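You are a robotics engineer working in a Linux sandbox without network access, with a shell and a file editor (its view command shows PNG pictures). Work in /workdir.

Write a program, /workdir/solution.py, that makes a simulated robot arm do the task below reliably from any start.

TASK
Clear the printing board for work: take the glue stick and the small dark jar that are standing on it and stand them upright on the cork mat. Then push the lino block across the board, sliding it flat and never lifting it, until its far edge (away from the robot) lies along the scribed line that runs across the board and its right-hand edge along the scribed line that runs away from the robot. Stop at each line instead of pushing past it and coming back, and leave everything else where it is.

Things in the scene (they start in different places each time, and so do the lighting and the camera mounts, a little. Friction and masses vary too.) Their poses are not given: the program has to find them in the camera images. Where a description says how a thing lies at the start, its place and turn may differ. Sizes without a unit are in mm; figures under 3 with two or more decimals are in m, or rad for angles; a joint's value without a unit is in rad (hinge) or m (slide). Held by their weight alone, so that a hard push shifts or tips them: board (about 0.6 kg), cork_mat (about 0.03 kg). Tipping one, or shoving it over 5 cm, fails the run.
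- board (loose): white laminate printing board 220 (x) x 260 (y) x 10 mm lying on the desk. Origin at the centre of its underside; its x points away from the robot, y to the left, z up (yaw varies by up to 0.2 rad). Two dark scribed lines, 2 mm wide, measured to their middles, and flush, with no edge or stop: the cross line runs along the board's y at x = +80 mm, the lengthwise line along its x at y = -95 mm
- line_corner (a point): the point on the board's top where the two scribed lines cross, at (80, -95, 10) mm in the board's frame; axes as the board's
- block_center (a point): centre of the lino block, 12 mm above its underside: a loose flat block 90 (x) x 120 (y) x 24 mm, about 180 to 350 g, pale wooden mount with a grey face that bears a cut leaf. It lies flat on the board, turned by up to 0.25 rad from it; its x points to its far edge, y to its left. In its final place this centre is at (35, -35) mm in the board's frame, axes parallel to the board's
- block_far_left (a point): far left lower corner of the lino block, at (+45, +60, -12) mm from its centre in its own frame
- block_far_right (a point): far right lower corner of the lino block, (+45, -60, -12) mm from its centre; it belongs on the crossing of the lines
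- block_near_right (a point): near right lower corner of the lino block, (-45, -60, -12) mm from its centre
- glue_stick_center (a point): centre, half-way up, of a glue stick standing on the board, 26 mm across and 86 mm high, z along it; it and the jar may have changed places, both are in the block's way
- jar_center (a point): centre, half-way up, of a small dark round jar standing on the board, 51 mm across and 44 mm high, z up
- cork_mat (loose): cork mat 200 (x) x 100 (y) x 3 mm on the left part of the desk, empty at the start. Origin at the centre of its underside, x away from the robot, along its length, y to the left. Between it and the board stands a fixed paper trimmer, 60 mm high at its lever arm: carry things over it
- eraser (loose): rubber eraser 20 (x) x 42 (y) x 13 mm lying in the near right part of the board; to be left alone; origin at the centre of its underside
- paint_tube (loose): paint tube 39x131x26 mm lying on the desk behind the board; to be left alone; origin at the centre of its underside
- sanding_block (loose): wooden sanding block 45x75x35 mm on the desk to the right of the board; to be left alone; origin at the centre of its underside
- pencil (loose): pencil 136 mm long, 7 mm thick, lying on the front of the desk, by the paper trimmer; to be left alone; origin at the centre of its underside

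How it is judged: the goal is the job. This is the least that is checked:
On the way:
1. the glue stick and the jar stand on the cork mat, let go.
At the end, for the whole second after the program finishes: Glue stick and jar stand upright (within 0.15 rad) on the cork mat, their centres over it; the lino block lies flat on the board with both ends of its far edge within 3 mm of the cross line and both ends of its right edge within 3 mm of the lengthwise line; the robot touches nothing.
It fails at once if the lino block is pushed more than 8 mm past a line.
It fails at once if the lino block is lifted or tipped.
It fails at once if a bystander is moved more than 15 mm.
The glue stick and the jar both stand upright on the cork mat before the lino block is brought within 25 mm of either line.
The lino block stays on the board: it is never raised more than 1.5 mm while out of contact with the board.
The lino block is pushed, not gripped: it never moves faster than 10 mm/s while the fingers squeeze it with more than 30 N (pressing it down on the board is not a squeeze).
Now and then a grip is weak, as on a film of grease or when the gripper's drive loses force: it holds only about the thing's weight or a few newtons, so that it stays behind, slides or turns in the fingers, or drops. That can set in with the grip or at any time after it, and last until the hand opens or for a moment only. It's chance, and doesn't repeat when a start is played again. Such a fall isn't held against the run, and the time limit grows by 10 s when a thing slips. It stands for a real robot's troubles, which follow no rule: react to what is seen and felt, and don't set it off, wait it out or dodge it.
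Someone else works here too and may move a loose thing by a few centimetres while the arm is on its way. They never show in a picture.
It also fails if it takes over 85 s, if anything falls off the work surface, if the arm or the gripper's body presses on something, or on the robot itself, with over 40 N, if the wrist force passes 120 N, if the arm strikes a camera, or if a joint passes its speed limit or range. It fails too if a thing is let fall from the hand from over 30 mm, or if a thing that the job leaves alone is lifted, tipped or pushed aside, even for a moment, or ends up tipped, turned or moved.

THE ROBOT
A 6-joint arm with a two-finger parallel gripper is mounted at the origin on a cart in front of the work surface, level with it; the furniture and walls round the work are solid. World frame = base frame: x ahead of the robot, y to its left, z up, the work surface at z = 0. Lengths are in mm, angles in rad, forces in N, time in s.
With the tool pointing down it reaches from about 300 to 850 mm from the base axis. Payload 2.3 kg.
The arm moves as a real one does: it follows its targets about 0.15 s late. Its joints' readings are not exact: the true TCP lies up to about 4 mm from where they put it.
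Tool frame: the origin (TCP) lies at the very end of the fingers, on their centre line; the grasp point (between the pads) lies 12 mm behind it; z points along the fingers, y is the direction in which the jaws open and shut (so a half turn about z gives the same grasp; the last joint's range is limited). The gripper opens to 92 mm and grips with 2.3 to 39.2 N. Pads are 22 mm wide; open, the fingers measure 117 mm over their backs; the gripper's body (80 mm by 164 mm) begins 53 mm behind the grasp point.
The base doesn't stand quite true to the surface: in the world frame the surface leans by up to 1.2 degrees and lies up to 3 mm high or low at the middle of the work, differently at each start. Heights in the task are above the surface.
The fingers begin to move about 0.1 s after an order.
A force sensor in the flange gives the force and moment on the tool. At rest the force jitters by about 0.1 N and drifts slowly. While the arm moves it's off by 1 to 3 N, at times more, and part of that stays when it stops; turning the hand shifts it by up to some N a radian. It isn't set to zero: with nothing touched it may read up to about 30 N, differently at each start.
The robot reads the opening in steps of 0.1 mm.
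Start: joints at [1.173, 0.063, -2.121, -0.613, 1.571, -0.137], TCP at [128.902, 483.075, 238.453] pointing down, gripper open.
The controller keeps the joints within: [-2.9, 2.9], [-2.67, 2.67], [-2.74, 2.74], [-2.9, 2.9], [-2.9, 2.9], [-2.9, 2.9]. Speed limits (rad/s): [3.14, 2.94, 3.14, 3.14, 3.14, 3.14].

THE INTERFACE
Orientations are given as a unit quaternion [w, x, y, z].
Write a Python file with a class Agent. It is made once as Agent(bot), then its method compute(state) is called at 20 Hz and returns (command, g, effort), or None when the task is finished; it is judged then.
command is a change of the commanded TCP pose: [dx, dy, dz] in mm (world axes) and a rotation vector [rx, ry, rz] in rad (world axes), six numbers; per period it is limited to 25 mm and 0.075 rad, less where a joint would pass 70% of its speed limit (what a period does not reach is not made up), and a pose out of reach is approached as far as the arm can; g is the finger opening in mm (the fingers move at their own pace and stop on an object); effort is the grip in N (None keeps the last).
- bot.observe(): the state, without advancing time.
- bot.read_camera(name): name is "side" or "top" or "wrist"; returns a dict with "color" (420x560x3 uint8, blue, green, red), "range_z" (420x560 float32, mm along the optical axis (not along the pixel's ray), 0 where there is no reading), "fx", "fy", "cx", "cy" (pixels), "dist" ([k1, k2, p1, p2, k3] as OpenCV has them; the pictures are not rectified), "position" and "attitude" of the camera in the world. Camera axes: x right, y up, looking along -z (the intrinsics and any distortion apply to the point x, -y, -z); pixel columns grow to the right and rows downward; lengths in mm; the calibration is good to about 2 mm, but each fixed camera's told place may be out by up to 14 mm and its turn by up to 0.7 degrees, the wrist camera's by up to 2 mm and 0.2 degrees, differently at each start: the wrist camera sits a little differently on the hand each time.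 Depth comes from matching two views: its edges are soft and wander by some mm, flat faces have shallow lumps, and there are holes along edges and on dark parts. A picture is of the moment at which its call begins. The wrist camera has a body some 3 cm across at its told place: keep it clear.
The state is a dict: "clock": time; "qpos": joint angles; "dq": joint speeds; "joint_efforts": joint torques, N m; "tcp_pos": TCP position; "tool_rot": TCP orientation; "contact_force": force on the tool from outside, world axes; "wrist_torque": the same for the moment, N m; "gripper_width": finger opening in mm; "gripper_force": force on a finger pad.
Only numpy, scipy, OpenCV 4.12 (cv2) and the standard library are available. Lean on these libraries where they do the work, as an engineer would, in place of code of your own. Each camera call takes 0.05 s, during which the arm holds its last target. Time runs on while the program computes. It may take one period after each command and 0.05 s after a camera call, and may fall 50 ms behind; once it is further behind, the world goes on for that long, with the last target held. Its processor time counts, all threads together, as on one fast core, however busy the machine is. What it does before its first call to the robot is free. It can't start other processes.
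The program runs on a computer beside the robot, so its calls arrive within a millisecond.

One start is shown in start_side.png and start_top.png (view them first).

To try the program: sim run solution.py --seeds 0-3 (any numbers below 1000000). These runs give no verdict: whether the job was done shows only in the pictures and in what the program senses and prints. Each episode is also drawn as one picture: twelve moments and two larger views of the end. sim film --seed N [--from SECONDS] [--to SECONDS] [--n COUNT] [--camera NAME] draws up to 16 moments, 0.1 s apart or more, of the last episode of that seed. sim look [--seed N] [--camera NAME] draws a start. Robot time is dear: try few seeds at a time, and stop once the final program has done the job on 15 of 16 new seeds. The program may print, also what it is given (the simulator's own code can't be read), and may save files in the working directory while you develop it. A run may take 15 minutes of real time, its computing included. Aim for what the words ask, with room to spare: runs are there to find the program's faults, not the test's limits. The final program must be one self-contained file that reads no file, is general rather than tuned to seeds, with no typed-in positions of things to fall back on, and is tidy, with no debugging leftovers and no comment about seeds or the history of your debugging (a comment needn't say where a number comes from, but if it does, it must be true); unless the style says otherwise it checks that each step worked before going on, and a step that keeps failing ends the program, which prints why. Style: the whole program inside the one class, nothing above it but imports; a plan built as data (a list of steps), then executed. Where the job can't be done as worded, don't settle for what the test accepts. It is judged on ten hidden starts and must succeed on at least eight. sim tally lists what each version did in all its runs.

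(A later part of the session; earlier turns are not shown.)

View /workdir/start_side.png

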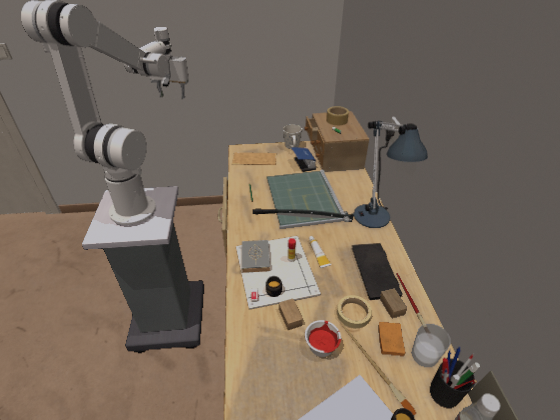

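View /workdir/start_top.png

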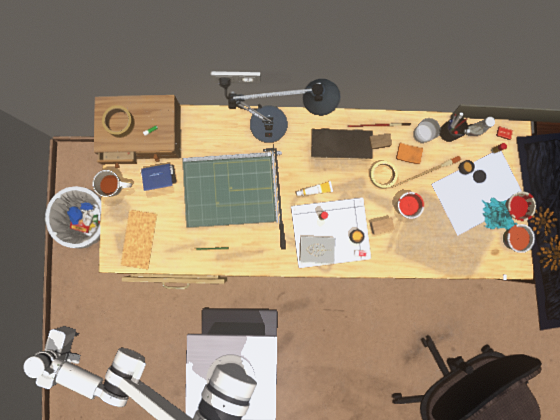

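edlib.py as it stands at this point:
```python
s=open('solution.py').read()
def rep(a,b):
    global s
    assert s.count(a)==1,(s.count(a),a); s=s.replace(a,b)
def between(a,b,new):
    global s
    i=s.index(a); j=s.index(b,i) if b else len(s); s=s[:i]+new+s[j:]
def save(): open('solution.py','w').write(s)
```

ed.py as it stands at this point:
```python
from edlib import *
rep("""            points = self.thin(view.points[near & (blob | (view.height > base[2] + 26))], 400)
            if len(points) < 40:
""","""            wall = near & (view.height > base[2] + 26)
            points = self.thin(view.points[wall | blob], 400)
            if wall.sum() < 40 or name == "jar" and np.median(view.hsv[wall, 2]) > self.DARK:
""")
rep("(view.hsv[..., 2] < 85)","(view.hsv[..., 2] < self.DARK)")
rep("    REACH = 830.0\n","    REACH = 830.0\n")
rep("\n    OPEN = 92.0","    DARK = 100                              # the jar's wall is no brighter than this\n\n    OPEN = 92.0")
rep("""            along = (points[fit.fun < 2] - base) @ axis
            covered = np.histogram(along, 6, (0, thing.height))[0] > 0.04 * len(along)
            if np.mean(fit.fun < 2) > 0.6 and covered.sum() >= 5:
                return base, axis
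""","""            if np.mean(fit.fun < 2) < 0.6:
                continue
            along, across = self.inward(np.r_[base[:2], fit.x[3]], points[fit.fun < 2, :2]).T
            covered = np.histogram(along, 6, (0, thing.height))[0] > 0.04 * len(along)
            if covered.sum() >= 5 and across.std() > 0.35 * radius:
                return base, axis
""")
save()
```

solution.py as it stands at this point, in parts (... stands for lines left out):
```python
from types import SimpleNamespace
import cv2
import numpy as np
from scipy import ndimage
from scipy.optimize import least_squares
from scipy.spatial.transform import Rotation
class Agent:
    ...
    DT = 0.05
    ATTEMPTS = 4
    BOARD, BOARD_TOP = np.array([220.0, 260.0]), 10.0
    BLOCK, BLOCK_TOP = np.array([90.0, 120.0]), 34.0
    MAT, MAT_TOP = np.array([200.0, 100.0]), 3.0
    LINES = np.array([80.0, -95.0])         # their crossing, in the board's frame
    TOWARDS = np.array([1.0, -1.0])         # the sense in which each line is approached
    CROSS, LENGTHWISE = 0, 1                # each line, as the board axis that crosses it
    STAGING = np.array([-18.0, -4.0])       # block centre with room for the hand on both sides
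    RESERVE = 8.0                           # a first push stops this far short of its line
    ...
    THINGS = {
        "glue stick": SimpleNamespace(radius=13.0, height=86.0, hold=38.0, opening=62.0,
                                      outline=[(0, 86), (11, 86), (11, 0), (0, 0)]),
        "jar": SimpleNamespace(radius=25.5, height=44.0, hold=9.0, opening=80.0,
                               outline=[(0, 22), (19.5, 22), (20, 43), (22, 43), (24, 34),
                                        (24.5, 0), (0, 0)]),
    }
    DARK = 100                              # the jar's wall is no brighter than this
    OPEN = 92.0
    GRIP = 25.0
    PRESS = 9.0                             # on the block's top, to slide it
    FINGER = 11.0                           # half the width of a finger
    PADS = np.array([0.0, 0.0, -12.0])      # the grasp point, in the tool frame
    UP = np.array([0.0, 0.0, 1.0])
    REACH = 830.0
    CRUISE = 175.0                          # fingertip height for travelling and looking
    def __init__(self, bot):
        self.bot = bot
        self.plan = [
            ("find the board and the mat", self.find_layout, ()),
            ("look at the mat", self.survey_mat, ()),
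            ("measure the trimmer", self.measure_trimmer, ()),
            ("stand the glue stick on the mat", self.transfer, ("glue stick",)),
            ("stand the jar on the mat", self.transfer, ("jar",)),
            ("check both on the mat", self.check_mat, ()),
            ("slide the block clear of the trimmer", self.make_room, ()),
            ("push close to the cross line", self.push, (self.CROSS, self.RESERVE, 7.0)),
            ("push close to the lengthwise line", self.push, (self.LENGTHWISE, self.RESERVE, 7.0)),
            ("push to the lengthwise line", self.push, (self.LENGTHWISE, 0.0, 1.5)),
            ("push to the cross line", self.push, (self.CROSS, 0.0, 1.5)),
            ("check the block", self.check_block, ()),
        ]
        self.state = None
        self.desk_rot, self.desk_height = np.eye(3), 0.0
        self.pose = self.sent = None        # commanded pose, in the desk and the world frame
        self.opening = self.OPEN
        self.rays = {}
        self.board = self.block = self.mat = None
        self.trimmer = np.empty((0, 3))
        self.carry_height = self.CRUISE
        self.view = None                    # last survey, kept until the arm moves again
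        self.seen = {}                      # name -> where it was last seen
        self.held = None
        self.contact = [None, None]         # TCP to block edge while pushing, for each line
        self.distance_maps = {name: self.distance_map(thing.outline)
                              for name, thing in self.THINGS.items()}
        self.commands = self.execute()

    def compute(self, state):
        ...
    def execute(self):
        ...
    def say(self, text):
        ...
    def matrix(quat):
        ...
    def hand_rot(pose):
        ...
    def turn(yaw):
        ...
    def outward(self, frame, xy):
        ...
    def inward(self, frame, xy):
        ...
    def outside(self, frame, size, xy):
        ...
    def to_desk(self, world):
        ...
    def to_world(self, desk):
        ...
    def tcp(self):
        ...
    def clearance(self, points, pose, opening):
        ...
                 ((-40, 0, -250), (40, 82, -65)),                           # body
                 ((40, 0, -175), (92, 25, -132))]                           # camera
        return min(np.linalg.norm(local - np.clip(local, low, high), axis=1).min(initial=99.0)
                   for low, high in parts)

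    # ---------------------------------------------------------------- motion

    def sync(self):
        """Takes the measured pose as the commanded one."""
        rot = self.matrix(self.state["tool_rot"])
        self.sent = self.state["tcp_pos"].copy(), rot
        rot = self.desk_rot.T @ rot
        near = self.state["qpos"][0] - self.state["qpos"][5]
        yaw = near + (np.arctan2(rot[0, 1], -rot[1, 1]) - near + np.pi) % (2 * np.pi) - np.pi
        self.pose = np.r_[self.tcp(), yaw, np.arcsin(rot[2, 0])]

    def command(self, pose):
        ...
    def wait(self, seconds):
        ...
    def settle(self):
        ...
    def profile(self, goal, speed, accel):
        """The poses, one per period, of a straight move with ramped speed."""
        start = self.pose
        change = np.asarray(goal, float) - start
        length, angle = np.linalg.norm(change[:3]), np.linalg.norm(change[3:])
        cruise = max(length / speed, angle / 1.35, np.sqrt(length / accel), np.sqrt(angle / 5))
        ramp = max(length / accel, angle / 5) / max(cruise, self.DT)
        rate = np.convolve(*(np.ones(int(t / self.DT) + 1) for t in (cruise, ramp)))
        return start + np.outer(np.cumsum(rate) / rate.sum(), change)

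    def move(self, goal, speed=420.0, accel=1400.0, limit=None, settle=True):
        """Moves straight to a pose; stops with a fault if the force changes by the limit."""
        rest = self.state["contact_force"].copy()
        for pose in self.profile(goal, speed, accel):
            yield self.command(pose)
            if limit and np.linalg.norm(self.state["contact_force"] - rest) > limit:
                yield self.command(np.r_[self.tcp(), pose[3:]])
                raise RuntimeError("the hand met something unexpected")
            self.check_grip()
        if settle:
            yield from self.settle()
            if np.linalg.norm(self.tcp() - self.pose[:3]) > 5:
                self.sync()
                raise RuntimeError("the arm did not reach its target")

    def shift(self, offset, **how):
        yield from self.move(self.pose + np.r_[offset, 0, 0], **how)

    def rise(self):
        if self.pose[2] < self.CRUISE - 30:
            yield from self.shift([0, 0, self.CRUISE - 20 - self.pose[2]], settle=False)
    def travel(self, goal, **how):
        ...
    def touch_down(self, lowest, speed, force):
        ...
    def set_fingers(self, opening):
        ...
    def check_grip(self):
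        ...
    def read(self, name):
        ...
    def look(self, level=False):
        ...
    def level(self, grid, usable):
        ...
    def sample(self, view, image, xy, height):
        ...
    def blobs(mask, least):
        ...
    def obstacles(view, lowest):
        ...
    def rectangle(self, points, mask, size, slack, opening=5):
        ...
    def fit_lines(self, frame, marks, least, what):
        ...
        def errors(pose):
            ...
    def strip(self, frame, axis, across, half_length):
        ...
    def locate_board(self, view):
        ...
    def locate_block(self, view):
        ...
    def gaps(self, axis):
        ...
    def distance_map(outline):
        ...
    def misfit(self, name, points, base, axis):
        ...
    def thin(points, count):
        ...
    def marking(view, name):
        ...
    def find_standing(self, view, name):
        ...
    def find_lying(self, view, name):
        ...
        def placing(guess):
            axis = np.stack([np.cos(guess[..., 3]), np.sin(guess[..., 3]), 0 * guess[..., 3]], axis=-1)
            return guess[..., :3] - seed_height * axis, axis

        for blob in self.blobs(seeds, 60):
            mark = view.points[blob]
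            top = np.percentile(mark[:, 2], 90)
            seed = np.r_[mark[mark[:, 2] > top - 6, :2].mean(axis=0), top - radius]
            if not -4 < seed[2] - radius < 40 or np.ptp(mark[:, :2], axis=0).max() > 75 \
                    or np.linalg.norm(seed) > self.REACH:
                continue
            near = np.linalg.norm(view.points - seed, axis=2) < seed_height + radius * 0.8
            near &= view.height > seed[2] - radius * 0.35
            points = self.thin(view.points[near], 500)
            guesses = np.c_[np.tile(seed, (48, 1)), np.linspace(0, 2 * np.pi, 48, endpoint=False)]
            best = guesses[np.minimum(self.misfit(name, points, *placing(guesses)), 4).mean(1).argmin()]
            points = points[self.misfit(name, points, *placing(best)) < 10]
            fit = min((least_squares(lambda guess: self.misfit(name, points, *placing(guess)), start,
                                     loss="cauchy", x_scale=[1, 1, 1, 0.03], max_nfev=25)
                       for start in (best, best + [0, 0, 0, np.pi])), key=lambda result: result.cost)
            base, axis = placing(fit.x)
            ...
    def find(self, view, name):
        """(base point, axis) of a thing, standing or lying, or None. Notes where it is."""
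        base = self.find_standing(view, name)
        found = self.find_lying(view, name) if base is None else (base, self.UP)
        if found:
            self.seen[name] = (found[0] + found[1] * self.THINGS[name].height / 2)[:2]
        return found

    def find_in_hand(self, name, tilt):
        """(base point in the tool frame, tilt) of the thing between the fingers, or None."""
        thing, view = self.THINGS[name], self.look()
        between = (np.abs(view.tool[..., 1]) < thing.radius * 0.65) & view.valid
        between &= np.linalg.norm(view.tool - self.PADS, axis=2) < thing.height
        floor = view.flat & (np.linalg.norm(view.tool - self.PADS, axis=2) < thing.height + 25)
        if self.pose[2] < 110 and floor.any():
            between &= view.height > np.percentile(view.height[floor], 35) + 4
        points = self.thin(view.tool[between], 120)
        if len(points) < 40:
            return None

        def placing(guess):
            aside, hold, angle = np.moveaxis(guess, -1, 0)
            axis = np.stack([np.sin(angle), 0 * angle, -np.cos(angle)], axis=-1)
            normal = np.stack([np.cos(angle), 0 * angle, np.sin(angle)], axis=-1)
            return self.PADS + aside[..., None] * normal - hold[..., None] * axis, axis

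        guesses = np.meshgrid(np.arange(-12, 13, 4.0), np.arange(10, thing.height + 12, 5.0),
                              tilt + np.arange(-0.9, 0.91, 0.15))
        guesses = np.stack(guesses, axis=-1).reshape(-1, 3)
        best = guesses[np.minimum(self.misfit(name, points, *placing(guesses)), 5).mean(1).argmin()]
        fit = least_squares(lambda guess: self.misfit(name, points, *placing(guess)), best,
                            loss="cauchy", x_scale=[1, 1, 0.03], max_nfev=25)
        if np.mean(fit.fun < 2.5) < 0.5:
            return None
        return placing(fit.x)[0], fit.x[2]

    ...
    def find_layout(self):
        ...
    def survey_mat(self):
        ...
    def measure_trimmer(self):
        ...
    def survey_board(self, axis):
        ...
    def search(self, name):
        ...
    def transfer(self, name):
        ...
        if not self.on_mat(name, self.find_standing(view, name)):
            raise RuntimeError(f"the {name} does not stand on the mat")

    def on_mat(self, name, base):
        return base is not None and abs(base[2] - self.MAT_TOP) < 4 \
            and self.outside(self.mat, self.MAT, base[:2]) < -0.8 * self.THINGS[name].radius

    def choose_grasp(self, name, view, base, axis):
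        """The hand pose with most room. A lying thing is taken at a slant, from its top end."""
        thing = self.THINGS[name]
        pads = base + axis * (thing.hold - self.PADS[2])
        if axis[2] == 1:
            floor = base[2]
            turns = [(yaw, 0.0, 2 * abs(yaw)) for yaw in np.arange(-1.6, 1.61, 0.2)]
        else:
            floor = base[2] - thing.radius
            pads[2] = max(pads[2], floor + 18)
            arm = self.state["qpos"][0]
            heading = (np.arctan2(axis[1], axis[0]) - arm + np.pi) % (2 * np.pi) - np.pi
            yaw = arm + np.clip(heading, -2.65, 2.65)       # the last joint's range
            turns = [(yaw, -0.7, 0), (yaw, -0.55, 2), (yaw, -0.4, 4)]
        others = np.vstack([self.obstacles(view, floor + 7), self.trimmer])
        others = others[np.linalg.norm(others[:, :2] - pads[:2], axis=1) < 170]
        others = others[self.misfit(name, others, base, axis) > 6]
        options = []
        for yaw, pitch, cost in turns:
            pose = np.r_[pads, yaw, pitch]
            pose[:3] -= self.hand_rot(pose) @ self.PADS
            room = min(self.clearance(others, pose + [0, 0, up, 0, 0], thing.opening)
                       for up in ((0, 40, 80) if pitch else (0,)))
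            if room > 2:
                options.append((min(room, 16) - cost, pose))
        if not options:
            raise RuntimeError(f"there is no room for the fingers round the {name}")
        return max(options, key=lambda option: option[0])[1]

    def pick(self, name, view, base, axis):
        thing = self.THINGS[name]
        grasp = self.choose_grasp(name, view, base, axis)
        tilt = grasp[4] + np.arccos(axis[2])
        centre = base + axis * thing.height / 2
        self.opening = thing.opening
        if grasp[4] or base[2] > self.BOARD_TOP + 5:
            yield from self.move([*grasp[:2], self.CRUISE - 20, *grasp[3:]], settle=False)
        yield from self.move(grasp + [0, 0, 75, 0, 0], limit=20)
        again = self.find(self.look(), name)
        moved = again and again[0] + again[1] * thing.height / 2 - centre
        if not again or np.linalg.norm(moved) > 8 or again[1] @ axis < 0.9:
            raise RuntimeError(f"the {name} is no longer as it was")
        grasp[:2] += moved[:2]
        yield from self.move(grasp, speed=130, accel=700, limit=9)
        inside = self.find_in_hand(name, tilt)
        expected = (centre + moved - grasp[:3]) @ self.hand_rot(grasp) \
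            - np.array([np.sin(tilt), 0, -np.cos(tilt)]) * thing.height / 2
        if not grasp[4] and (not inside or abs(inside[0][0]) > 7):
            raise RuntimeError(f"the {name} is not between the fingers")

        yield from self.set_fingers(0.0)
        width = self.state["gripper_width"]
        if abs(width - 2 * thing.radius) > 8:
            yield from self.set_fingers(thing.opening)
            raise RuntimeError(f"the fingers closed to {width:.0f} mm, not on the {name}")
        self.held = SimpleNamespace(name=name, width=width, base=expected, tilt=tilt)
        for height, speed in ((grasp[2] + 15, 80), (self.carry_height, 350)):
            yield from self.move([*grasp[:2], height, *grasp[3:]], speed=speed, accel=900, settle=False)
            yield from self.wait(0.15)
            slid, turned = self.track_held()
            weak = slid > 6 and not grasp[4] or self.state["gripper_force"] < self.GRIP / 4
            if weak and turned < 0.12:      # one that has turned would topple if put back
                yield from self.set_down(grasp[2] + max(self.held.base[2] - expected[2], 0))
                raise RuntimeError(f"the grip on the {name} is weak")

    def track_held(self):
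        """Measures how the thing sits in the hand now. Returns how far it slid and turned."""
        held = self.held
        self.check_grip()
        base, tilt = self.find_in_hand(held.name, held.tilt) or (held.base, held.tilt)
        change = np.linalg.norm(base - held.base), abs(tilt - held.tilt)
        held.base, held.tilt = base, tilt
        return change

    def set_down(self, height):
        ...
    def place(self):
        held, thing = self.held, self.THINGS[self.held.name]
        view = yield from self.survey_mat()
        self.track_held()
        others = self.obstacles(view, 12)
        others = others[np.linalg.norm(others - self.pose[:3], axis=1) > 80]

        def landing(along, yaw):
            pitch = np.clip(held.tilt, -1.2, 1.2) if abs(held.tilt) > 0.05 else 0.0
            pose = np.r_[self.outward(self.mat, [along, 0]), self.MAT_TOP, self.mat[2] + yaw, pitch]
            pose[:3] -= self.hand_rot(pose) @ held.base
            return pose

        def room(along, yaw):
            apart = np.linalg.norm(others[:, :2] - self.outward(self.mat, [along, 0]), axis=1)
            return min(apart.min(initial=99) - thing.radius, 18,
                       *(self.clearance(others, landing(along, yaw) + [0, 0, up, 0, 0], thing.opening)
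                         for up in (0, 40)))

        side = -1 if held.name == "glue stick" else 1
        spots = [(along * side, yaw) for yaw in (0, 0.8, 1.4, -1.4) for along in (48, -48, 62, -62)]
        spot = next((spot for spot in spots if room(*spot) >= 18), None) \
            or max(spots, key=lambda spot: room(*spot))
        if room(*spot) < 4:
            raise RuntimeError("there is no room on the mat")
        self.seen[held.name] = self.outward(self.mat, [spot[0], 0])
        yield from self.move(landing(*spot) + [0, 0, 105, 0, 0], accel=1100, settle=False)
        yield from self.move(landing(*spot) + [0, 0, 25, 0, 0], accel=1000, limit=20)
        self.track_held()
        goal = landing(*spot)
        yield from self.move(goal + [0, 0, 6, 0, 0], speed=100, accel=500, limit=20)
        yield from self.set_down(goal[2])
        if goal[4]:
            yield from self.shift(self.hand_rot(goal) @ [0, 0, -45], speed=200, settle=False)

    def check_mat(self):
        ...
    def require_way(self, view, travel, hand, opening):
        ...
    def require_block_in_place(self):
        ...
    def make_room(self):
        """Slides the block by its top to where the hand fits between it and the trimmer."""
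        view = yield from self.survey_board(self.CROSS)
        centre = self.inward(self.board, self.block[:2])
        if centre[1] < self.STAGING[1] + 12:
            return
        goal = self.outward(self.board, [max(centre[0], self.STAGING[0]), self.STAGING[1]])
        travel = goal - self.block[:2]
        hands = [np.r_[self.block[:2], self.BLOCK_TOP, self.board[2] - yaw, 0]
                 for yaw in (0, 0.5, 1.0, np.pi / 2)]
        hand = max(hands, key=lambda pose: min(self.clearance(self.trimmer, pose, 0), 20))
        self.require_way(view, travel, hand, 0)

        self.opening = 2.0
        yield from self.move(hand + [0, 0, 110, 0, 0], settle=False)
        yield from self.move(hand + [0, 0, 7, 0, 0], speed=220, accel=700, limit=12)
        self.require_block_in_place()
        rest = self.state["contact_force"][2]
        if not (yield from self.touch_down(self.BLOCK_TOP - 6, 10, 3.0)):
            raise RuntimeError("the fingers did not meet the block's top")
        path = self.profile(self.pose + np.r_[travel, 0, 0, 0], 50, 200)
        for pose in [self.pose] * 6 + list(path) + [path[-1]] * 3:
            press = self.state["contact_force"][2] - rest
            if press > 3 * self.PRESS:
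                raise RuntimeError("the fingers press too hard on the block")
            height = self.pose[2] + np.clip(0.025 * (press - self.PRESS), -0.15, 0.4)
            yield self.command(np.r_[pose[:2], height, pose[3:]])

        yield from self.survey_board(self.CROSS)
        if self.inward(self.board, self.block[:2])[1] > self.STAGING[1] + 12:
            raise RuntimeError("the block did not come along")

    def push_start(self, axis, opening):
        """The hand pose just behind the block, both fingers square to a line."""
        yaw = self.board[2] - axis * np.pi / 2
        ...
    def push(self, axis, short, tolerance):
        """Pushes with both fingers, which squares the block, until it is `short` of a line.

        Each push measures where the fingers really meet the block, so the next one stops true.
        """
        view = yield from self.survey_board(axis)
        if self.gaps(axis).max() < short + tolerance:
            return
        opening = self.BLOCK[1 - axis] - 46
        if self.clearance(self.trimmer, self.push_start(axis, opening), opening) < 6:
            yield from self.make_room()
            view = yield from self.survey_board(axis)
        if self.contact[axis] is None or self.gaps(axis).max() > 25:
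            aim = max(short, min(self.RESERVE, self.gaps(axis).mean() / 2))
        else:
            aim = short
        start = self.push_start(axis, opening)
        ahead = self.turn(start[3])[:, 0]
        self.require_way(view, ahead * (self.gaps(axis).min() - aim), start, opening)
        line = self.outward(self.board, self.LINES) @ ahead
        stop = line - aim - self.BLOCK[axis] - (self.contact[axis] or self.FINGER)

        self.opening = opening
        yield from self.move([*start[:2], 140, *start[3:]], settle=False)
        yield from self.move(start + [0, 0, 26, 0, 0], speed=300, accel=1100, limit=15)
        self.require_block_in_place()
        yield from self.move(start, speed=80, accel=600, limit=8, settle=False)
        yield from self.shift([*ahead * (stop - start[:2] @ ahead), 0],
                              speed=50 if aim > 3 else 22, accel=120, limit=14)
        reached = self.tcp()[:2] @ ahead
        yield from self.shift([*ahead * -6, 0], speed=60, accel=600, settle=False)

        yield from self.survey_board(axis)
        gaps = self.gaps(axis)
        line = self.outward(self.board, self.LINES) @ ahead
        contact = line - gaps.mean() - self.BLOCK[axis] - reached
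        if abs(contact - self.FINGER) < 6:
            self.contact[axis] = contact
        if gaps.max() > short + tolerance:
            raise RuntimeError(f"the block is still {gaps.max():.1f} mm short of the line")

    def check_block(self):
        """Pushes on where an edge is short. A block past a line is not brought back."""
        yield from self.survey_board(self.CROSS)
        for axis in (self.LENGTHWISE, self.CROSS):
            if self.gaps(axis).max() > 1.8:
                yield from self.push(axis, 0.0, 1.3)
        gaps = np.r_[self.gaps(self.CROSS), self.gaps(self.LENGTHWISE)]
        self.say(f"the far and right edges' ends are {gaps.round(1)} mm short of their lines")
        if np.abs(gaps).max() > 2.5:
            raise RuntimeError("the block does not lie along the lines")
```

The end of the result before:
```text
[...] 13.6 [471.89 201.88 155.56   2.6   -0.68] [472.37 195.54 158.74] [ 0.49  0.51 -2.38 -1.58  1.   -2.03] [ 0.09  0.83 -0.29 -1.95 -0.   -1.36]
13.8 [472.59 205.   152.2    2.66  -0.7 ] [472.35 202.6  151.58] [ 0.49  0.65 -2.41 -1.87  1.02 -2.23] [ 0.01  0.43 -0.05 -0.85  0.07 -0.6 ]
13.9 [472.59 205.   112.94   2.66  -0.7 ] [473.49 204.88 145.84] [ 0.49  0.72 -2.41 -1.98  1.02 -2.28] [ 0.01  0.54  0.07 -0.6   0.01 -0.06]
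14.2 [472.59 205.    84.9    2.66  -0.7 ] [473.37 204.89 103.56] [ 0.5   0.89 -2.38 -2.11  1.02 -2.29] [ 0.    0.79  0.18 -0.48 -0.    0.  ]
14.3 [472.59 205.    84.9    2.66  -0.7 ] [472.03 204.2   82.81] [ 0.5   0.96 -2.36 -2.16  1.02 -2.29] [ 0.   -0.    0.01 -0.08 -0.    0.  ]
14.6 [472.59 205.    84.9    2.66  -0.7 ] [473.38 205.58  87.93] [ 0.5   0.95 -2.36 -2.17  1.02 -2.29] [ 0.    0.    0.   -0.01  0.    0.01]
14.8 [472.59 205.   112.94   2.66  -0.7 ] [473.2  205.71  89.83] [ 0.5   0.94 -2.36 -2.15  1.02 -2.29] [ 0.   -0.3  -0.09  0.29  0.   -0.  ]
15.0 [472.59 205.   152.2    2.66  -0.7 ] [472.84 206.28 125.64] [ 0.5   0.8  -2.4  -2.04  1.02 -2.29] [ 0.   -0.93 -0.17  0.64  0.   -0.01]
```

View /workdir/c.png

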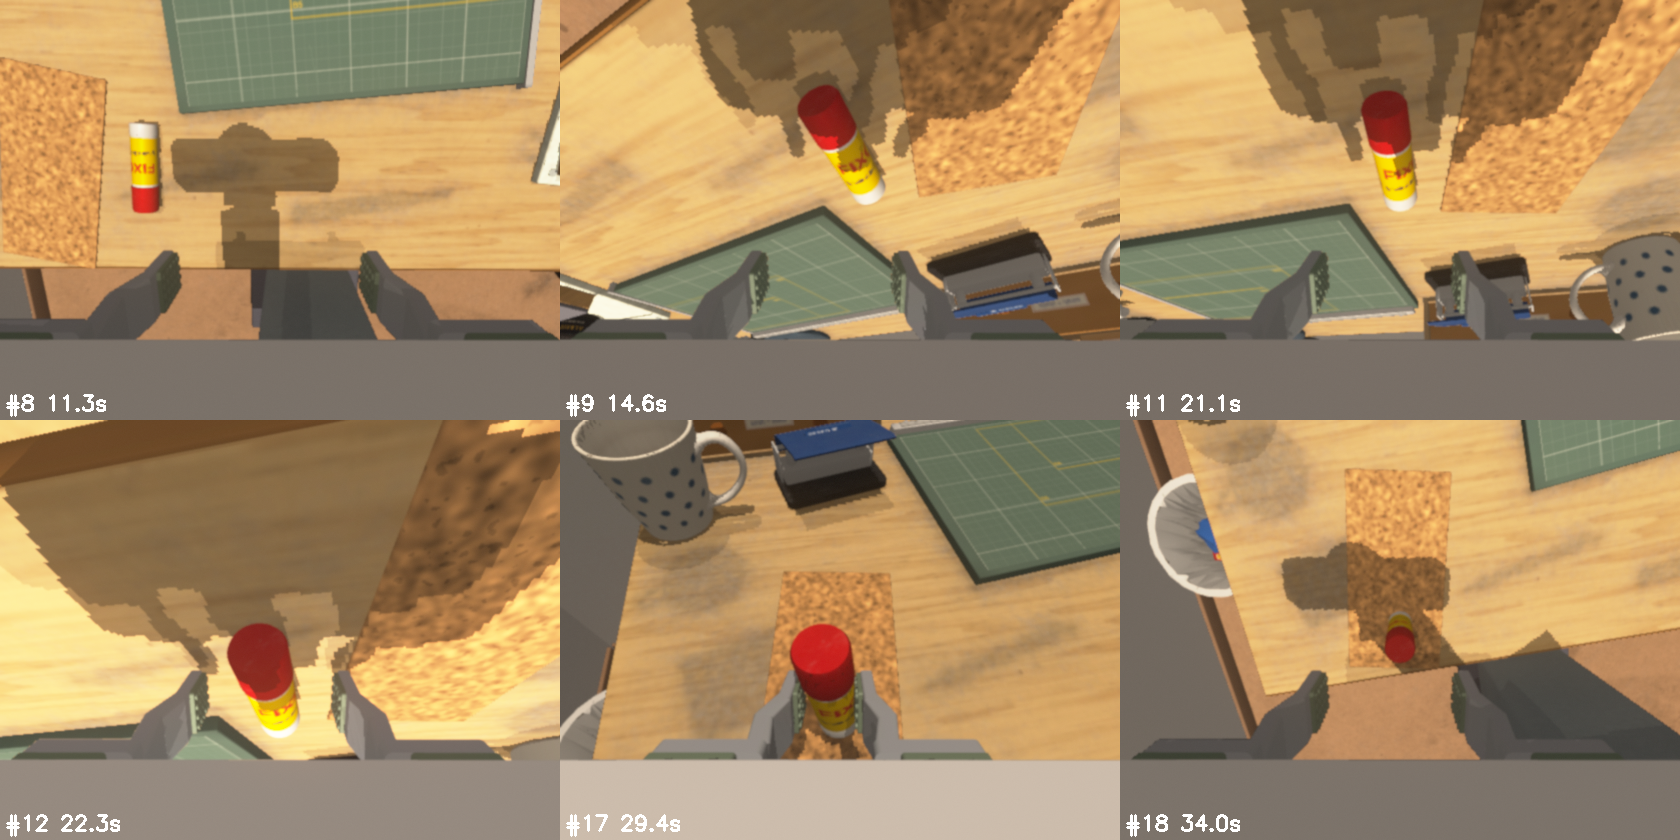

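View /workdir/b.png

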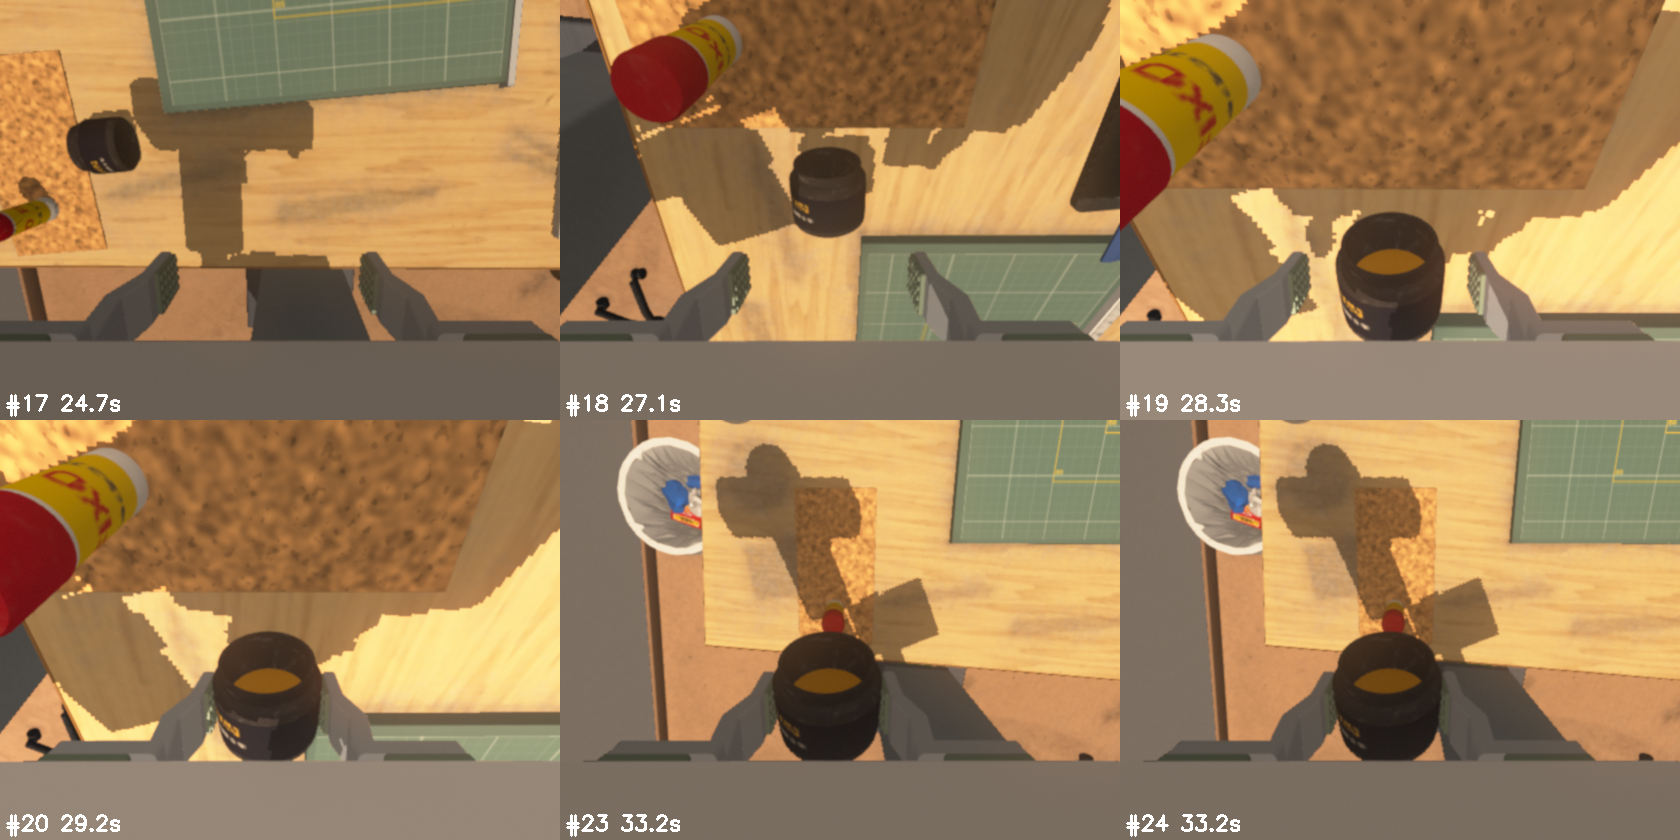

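```bash
cd /workdir; cat > ed.py <<'E'
from edlib import *
rep("""        length, angle = np.linalg.norm(change[:3]), np.linalg.norm(change[3:])
""","""        length = np.linalg.norm(change[:3])
        angle = np.linalg.norm(change[3:] * [1, 2.2])       # pitching swings the whole wrist
""")
between("""        rest = self.state["contact_force"].copy()
        for pose in self.profile(goal""","    def shift(",'''        for _ in range(2):
            rest = self.state["contact_force"].copy()
            for pose in self.profile(goal, speed, accel):
                yield self.command(pose)
                if limit and np.linalg.norm(self.state["contact_force"] - rest) > limit:
                    yield self.command(np.r_[self.tcp(), pose[3:]])
                    raise RuntimeError("the hand met something unexpected")
                self.check_grip()
            if not settle:
                return
            yield from self.settle()
            if np.linalg.norm(self.tcp() - self.pose[:3]) < 5:
                return
            self.sync()     # the controller cut the move short
        raise RuntimeError("the arm did not reach its target")

''')
rep("""    def sync(self):""","""    def reachable(self, pose):
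        \"\"\"Whether a pitched hand keeps the wrist far enough from the base for the elbow.\"\"\"
        return np.linalg.norm((pose[:3] - 230 * self.hand_rot(pose)[:, 2])[:2]) > 320

    def sync(self):""")
rep("""            fit = min((least_squares(lambda guess: self.misfit(name, points, *placing(guess)), start,
                                     loss="cauchy", x_scale=[1, 1, 1, 0.03], max_nfev=25)
                       for start in (best, best + [0, 0, 0, np.pi])), key=lambda result: result.cost)
""","""            fits = [least_squares(lambda guess: self.misfit(name, points, *placing(guess)), start,
                                  loss="cauchy", x_scale=[1, 1, 1, 0.03], max_nfev=25)
                    for start in (best, best + [0, 0, 0, np.pi])]
            fit = min(fits, key=lambda one: (np.linalg.norm(one.x[:3] - seed) > 16, one.cost))
""")
rep("(yaw, -0.55, 2), (yaw, -0.4, 4)]","(yaw, -0.55, 2), (yaw, -0.4, 4), (yaw, -0.25, 9)]")
rep("            if room > 2:\n","            if room > 2 and self.reachable(pose):\n")
rep("def find_in_hand(self, name, tilt):","def find_in_hand(self, name, tilt, floor):")
between("        between = (np.abs(view.tool","        points = self.thin(view.tool[between]","""        between = (np.abs(view.tool[..., 1]) < thing.radius * 0.65) & (view.height > floor + 5)
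        between &= np.linalg.norm(view.tool - self.PADS, axis=2) < thing.height
""")
rep("""        if axis[2] == 1:
            floor = base[2]
""","""        if axis[2] == 1:
""")
rep("            floor = base[2] - thing.radius\n","")
rep("def choose_grasp(self, name, view, base, axis):","def choose_grasp(self, name, view, base, axis, floor):")
rep("        grasp = self.choose_grasp(name, view, base, axis)\n","        floor = base[2] - (1 - axis[2]) * thing.outline[-2][0]\n        grasp = self.choose_grasp(name, view, base, axis, floor)\n")
rep("inside = self.find_in_hand(name, tilt)","inside = self.find_in_hand(name, tilt, floor)")
rep("slid, turned = self.track_held()","slid, turned = self.track_held(floor)")
rep("def track_held(self):","def track_held(self, floor):")
rep("self.find_in_hand(held.name, held.tilt) or","self.find_in_hand(held.name, held.tilt, floor) or")
import edlib
edlib.s=edlib.s.replace("        self.track_held()\n","        self.track_held(self.MAT_TOP)\n")
rep("np.clip(held.tilt, -1.2, 1.2) if abs(held.tilt) > 0.05","np.clip(held.tilt, -1.25, 1.25) if abs(held.tilt) > 0.07")
rep("""        spot = next((spot for spot in spots if room(*spot) >= 18), None) \\
            or max(spots, key=lambda spot: room(*spot))
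""","""        spot = next((spot for spot in spots if room(*spot) >= 18), None) \\
            or max(spots, key=lambda spot: room(*spot))
""")
rep("""        def room(along, yaw):
""","""        def room(along, yaw):
            if not self.reachable(landing(along, yaw)):
                return 0
""")
rep("        reached = self.tcp()[:2] @ ahead\n","")
rep("self.BLOCK[axis] - reached","self.BLOCK[axis] - stop")
rep("(self.LENGTHWISE, 0.0, 1.5)","(self.LENGTHWISE, 0.2, 1.4)")
rep("(self.CROSS, 0.0, 1.5)","(self.CROSS, 0.2, 1.4)")
rep("self.push(axis, 0.0, 1.3)","self.push(axis, 0.2, 1.4)")
rep("if self.gaps(axis).max() > 1.8:","if self.gaps(axis).max() > 2.0:")
rep("        yield from self.survey_board(self.CROSS)\n        for axis in","        yield from self.survey_board(self.CROSS)\n        for axis in")
save()
E
python3 ed.py
sed -i '/def make_room/,$d' drop.py
mk(){ (cat solution.py devtail.py drop.py; echo "CASES=[$1]") > $2; }
mk "('glue stick',-80)" t1.py; mk "('jar',-80)" t2.py;  mk "('jar',-290),('glue stick',-290)" t3.py; (sim run t1.py --seeds 12-12; sim run t2.py --seeds 14-14; sim run t3.py --seeds 15-16) | grep -v inhand
```

```text
seed 12: ran (74.6 s, 0.1 s of it while the program computed)
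  peaks (forces smoothed over 0.04 s; joint_speed as a share of its limit): {'wrist_N': 9.9, 'joint_speed': 0.52}
  printed:
    case ('glue stick', -80)
      0.1 s  done: find the board and the mat
      1.8 s  done: look at the mat
      4.0 s     find#2 glue stick (array([ 518.7, -392.3,   10. ]), array([0., 0., 1.]))
      4.0 s     find#2 jar (array([ 581.3, -322. ,   10.2]), array([0., 0., 1.]))
      4.0 s  done: measure the trimmer
      5.0 s     find#3 glue stick (array([ 520. , -394.8,    9.7]), array([0., 0., 1.]))
      6.0 s     find#4 glue stick (array([ 521.2, -394.6,    9.8]), array([0., 0., 1.]))
     10.1 s  DROP
     10.4 s  stand the glue stick on the mat, attempt 1: the glue stick slipped out of the fingers
     11.3 s     find#8 glue stick (array([469.5,  66.6,  13.9]), array([-0.46,  0.89,  0.  ]))
     14.3 s     find#9 glue stick (array([468.3,  64. ,  12.4]), array([-0.47,  0.88,  0.  ]))
     28.1 s  done: stand the glue stick on the mat
     30.4 s     find#17 jar (array([ 582. , -322.1,   10. ]), array([0., 0., 1.]))
     31.3 s     find#18 jar (array([ 582.9, -322.6,    9.8]), array([0., 0., 1.]))
     41.5 s  done: stand the jar on the mat
     41.5 s  done: check both on the mat
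     43.9 s     board#26 [534.87, -325.54, -0.13] block [-45.42  57.32] 0.021 contact [None, None]
     51.4 s     board#28 [534.9, -325.53, -0.13] block [-17.14  -2.81] 0.022 contact [None, None]
     51.4 s  done: slide the block clear of the trimmer
     56.3 s     board#30 [534.93, -325.53, -0.13] block [27.76 -3.82] -0.001 contact [None, None]
     56.3 s  done: push close to the cross line
     58.2 s     board#31 [534.61, -328.21, -0.13] block [27.59 -3.47] -0.002 contact [11.78, None]
     62.8 s     board#33 [534.6, -328.42, -0.13] block [ 26.6  -26.51] -0.003 contact [11.78, None]
     62.8 s  done: push close to the lengthwise line
     67.0 s     board#35 [534.58, -328.25, -0.13] block [ 25.97 -35.03] -0.003 contact [11.78, 10.69]
     67.0 s  done: push to the lengthwise line
     69.0 s     board#36 [534.88, -325.52, -0.13] block [ 26.09 -35.03] -0.002 contact [11.78, 10.77]
     73.2 s     board#38 [534.82, -325.52, -0.13] block [ 34.64 -34.76] -0.004 contact [11.78, 10.77]
     73.2 s  done: push to the cross line
     73.2 s  the far and right edges' ends are [0.6 0.1 0.1 0.4] mm short of their lines
     73.2 s  done: check the block
    saved r37265
seed 12 drawn, picture: /workdir/pics/film_17_12.png
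1 run
seed 14: ran (67.27 s, 0.22 s of it while the program computed)
  peaks (forces smoothed over 0.04 s; joint_speed as a share of its limit): {'wrist_N': 13.09, 'joint_speed': 0.45}
  printed:
    case ('jar', -80)
      0.1 s  done: find the board and the mat
      1.6 s  done: look at the mat
      4.0 s     find#2 glue stick (array([ 578.4, -306. ,    9.8]), array([0., 0., 1.]))
      4.0 s     find#2 jar (array([ 519.8, -421.4,    9.8]), array([0., 0., 1.]))
      4.0 s  done: measure the trimmer
      5.0 s     find#3 glue stick (array([ 579.3, -306.7,   10. ]), array([0., 0., 1.]))
      5.8 s     find#4 glue stick (array([ 579.6, -307.3,   10.3]), array([0., 0., 1.]))
     15.8 s  done: stand the glue stick on the mat
     18.2 s     find#12 jar (array([ 520.8, -422.1,   10. ]), array([0., 0., 1.]))
     19.1 s     find#13 jar (array([ 521.3, -422.7,   10.1]), array([0., 0., 1.]))
     23.2 s  DROP
     23.6 s  stand the jar on the mat, attempt 1: the jar slipped out of the fingers
     24.4 s     find#17 jar (array([ 4.933e+02,  1.856e+02, -2.000e-01]), array([0., 0., 1.]))
     25.5 s     find#18 jar (array([492.4, 184.7,  -0.5]), array([0., 0., 1.]))
     34.5 s  done: stand the jar on the mat
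     34.5 s  done: check both on the mat
     37.1 s     board#26 [525.97, -344.04, 0.14] block [-52.71  51.15] -0.219 contact [None, None]
     43.1 s     board#28 [526.06, -344.03, 0.14] block [-16.67  -3.55] -0.218 contact [None, None]
     43.1 s  done: slide the block clear of the trimmer
     48.5 s     board#30 [526.14, -344.01, 0.14] block [26.58  6.72] -0.001 contact [None, None]
     48.5 s  done: push close to the cross line
     50.4 s     board#31 [526.78, -344.56, 0.14] block [26.64  6.19] -0.004 contact [10.64, None]
     55.1 s     board#33 [526.81, -344.67, 0.14] block [ 25.49 -25.25] -0.005 contact [10.64, None]
     55.1 s  done: push close to the lengthwise line
     59.6 s     board#35 [526.79, -344.61, 0.14] block [ 25.08 -34.77] -0.002 contact [10.64, 9.37]
     59.6 s  done: push to the lengthwise line
     61.5 s     board#36 [525.99, -344.03, 0.14] block [ 25.11 -34.81] -0.003 contact [10.64, 9.29]
     65.8 s     board#38 [526.02, -344.03, 0.14] block [ 34.55 -34.46] -0.001 contact [10.64, 9.29]
     65.8 s  done: push to the cross line
     65.8 s  the far and right edges' ends are [0.5 0.4 0.5 0.6] mm short of their lines
     65.8 s  done: check the block
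    saved r50992
seed 14 drawn, picture: /workdir/pics/film_18_14.png
1 run
seed 15: stopped at 71.50 s: the program stopped with an error, or used up its computing time (71.5 s)
  peaks (forces smoothed over 0.04 s; joint_speed as a share of its limit): {'wrist_N': 9.82, 'joint_speed': 0.48}
  printed:
    Traceback (most recent call last):
      File "/workdir/t3.py", line 922, in compute
        r=_B.compute(s,st)
      File "/workdir/t3.py", line 914, in compute
        pickle.dump((s.log,s.shots),open(f'/workdir/d/{s.tag}.pkl','wb'))
        ~~~~~~~~~~~^^^^^^^^^^^^^^^^^^^^^^^^^^^^^^^^^^^^^^^^^^^^^^^^^^^^^^
    OSError: [Errno 27] File too large
    case ('jar', -290)
      0.1 s  done: find the board and the mat
      1.7 s  done: look at the mat
      3.6 s     find#2 glue stick (array([ 589.8, -314. ,    9.8]), array([0., 0., 1.]))
      3.6 s     find#2 jar (array([ 501.7, -424.3,   10. ]), array([0., 0., 1.]))
      3.6 s  done: measure the trimmer
      4.7 s     find#3 glue stick (array([ 590.6, -314.8,   10. ]), array([0., 0., 1.]))
      5.5 s     find#4 glue stick (array([ 591.2, -314.8,   10. ]), array([0., 0., 1.]))
     15.6 s  done: stand the glue stick on the mat
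     17.8 s     find#12 jar (array([ 503.2, -425. ,    9.9]), array([0., 0., 1.]))
     18.8 s     find#13 jar (array([ 504.9, -425.5,    9.9]), array([0., 0., 1.]))
     22.5 s  DROP
     22.9 s  stand the jar on the mat, attempt 1: the jar slipped out of the fingers
     23.7 s     find#17 jar (array([ 4.782e+02, -7.510e+01, -1.000e-01]), array([0., 0., 1.]))
     25.1 s     find#18 jar (array([481. , -77.4,  -0.5]), array([0., 0., 1.]))
     26.3 s  stand the jar on the mat, attempt 2: the jar is not between the fingers
     28.4 s     find#20 jar (array([ 4.777e+02, -7.510e+01, -1.000e-01]), array([0., 0., 1.]))
     29.8 s     find#21 jar (array([ 4.809e+02, -7.760e+01, -1.000e-01]), array([0., 0., 1.]))
     39.4 s  done: stand the jar on the mat
     39.4 s  done: check both on the mat
     41.8 s     board#29 [529.04, -341.36, -0.19] block [-52.12  60.59] 0.177 contact [None, None]
     49.3 s     board#31 [529.06, -341.37, -0.19] block [-16.59  -2.8 ] 0.177 contact [None, None]
     49.3 s  done: slide the block clear of the trimmer
     54.4 s     board#33 [529.1, -341.37, -0.19] block [26.79 -9.97] -0.001 contact [None, None]
     54.4 s  done: push close to the cross line
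     56.3 s     board#34 [530.93, -345.32, -0.19] block [ 26.69 -10.09] -0.003 contact [10.8, None]
     60.8 s     board#36 [530.9, -345.33, -0.19] block [ 25.86 -25.95] -0.001 contact [10.8, None]
     60.8 s  done: push close to the lengthwise line
     65.2 s     board#38 [530.86, -345.19, -0.19] block [ 25.23 -34.94] -0.002 contact [10.8, 10.02]
     65.2 s  done: push to the lengthwise line
     67.0 s     board#39 [529.04, -341.34, -0.19] block [ 25.47 -34.78] -0.003 contact [10.8, 10.03]
     71.5 s     board#41 [528.95, -341.35, -0.19] block [ 34.79 -34.51] 0.002 contact [10.8, 10.03]
     71.5 s  done: push to the cross line
     71.5 s  the far and right edges' ends are [0.1 0.3 0.6 0.4] mm short of their lines
     71.5 s  done: check the block
    saved r14996
seed 16: ran (46.28 s, 0.53 s of it while the program computed)
  peaks (forces smoothed over 0.04 s; joint_speed as a share of its limit): {'wrist_N': 12.5, 'joint_speed': 0.36}; upsets: ['cork_mat was moved 20 mm at 1.0 s']
  printed:
    case ('jar', -290)
      0.1 s  done: find the board and the mat
      1.7 s  done: look at the mat
      3.6 s     find#2 glue stick (array([ 539.4, -415.4,   10.2]), array([0., 0., 1.]))
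      3.6 s     find#2 jar (array([ 592.9, -302.6,   10. ]), array([0., 0., 1.]))
      3.6 s  done: measure the trimmer
      4.7 s     find#3 glue stick (array([ 540.8, -414.8,   10.3]), array([0., 0., 1.]))
      5.6 s     find#4 glue stick (array([ 541.3, -415.6,   10.5]), array([0., 0., 1.]))
     15.7 s  done: stand the glue stick on the mat
     17.7 s     find#12 jar (array([ 592.5, -302.8,   10. ]), array([0., 0., 1.]))
     18.6 s     find#13 jar (array([ 593.4, -303. ,   10.3]), array([0., 0., 1.]))
     21.9 s  DROP
     22.2 s  stand the jar on the mat, attempt 1: the jar slipped out of the fingers
     22.9 s     find#17 jar None
     24.1 s     find#18 jar None
     25.1 s     find#19 jar None
     26.6 s     find#20 jar None
     28.9 s     find#21 jar None
     28.9 s  stand the jar on the mat, attempt 2: the jar was not found
     30.0 s     find#22 jar None
     31.1 s     find#23 jar None
     32.2 s     find#24 jar None
     33.6 s     find#25 jar None
     35.9 s     find#26 jar None
     35.9 s  stand the jar on the mat, attempt 3: the jar was not found
     37.1 s     find#27 jar None
     38.1 s     find#28 jar None
     39.2 s     find#29 jar None
     40.9 s     find#30 jar (array([639.8, 378.1,  64.4]), array([0.41, 0.91, 0.  ]))
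     42.1 s     find#31 jar None
     44.8 s     find#32 jar None
     44.8 s  stand the jar on the mat, attempt 4: the jar was not found
     44.8 s  giving up: could not stand the jar on the mat
    saved r46752
seed 15 drawn, picture: /workdir/pics/film_20_15.png
seed 16 drawn, picture: /workdir/pics/film_20_16.png
2 run
```

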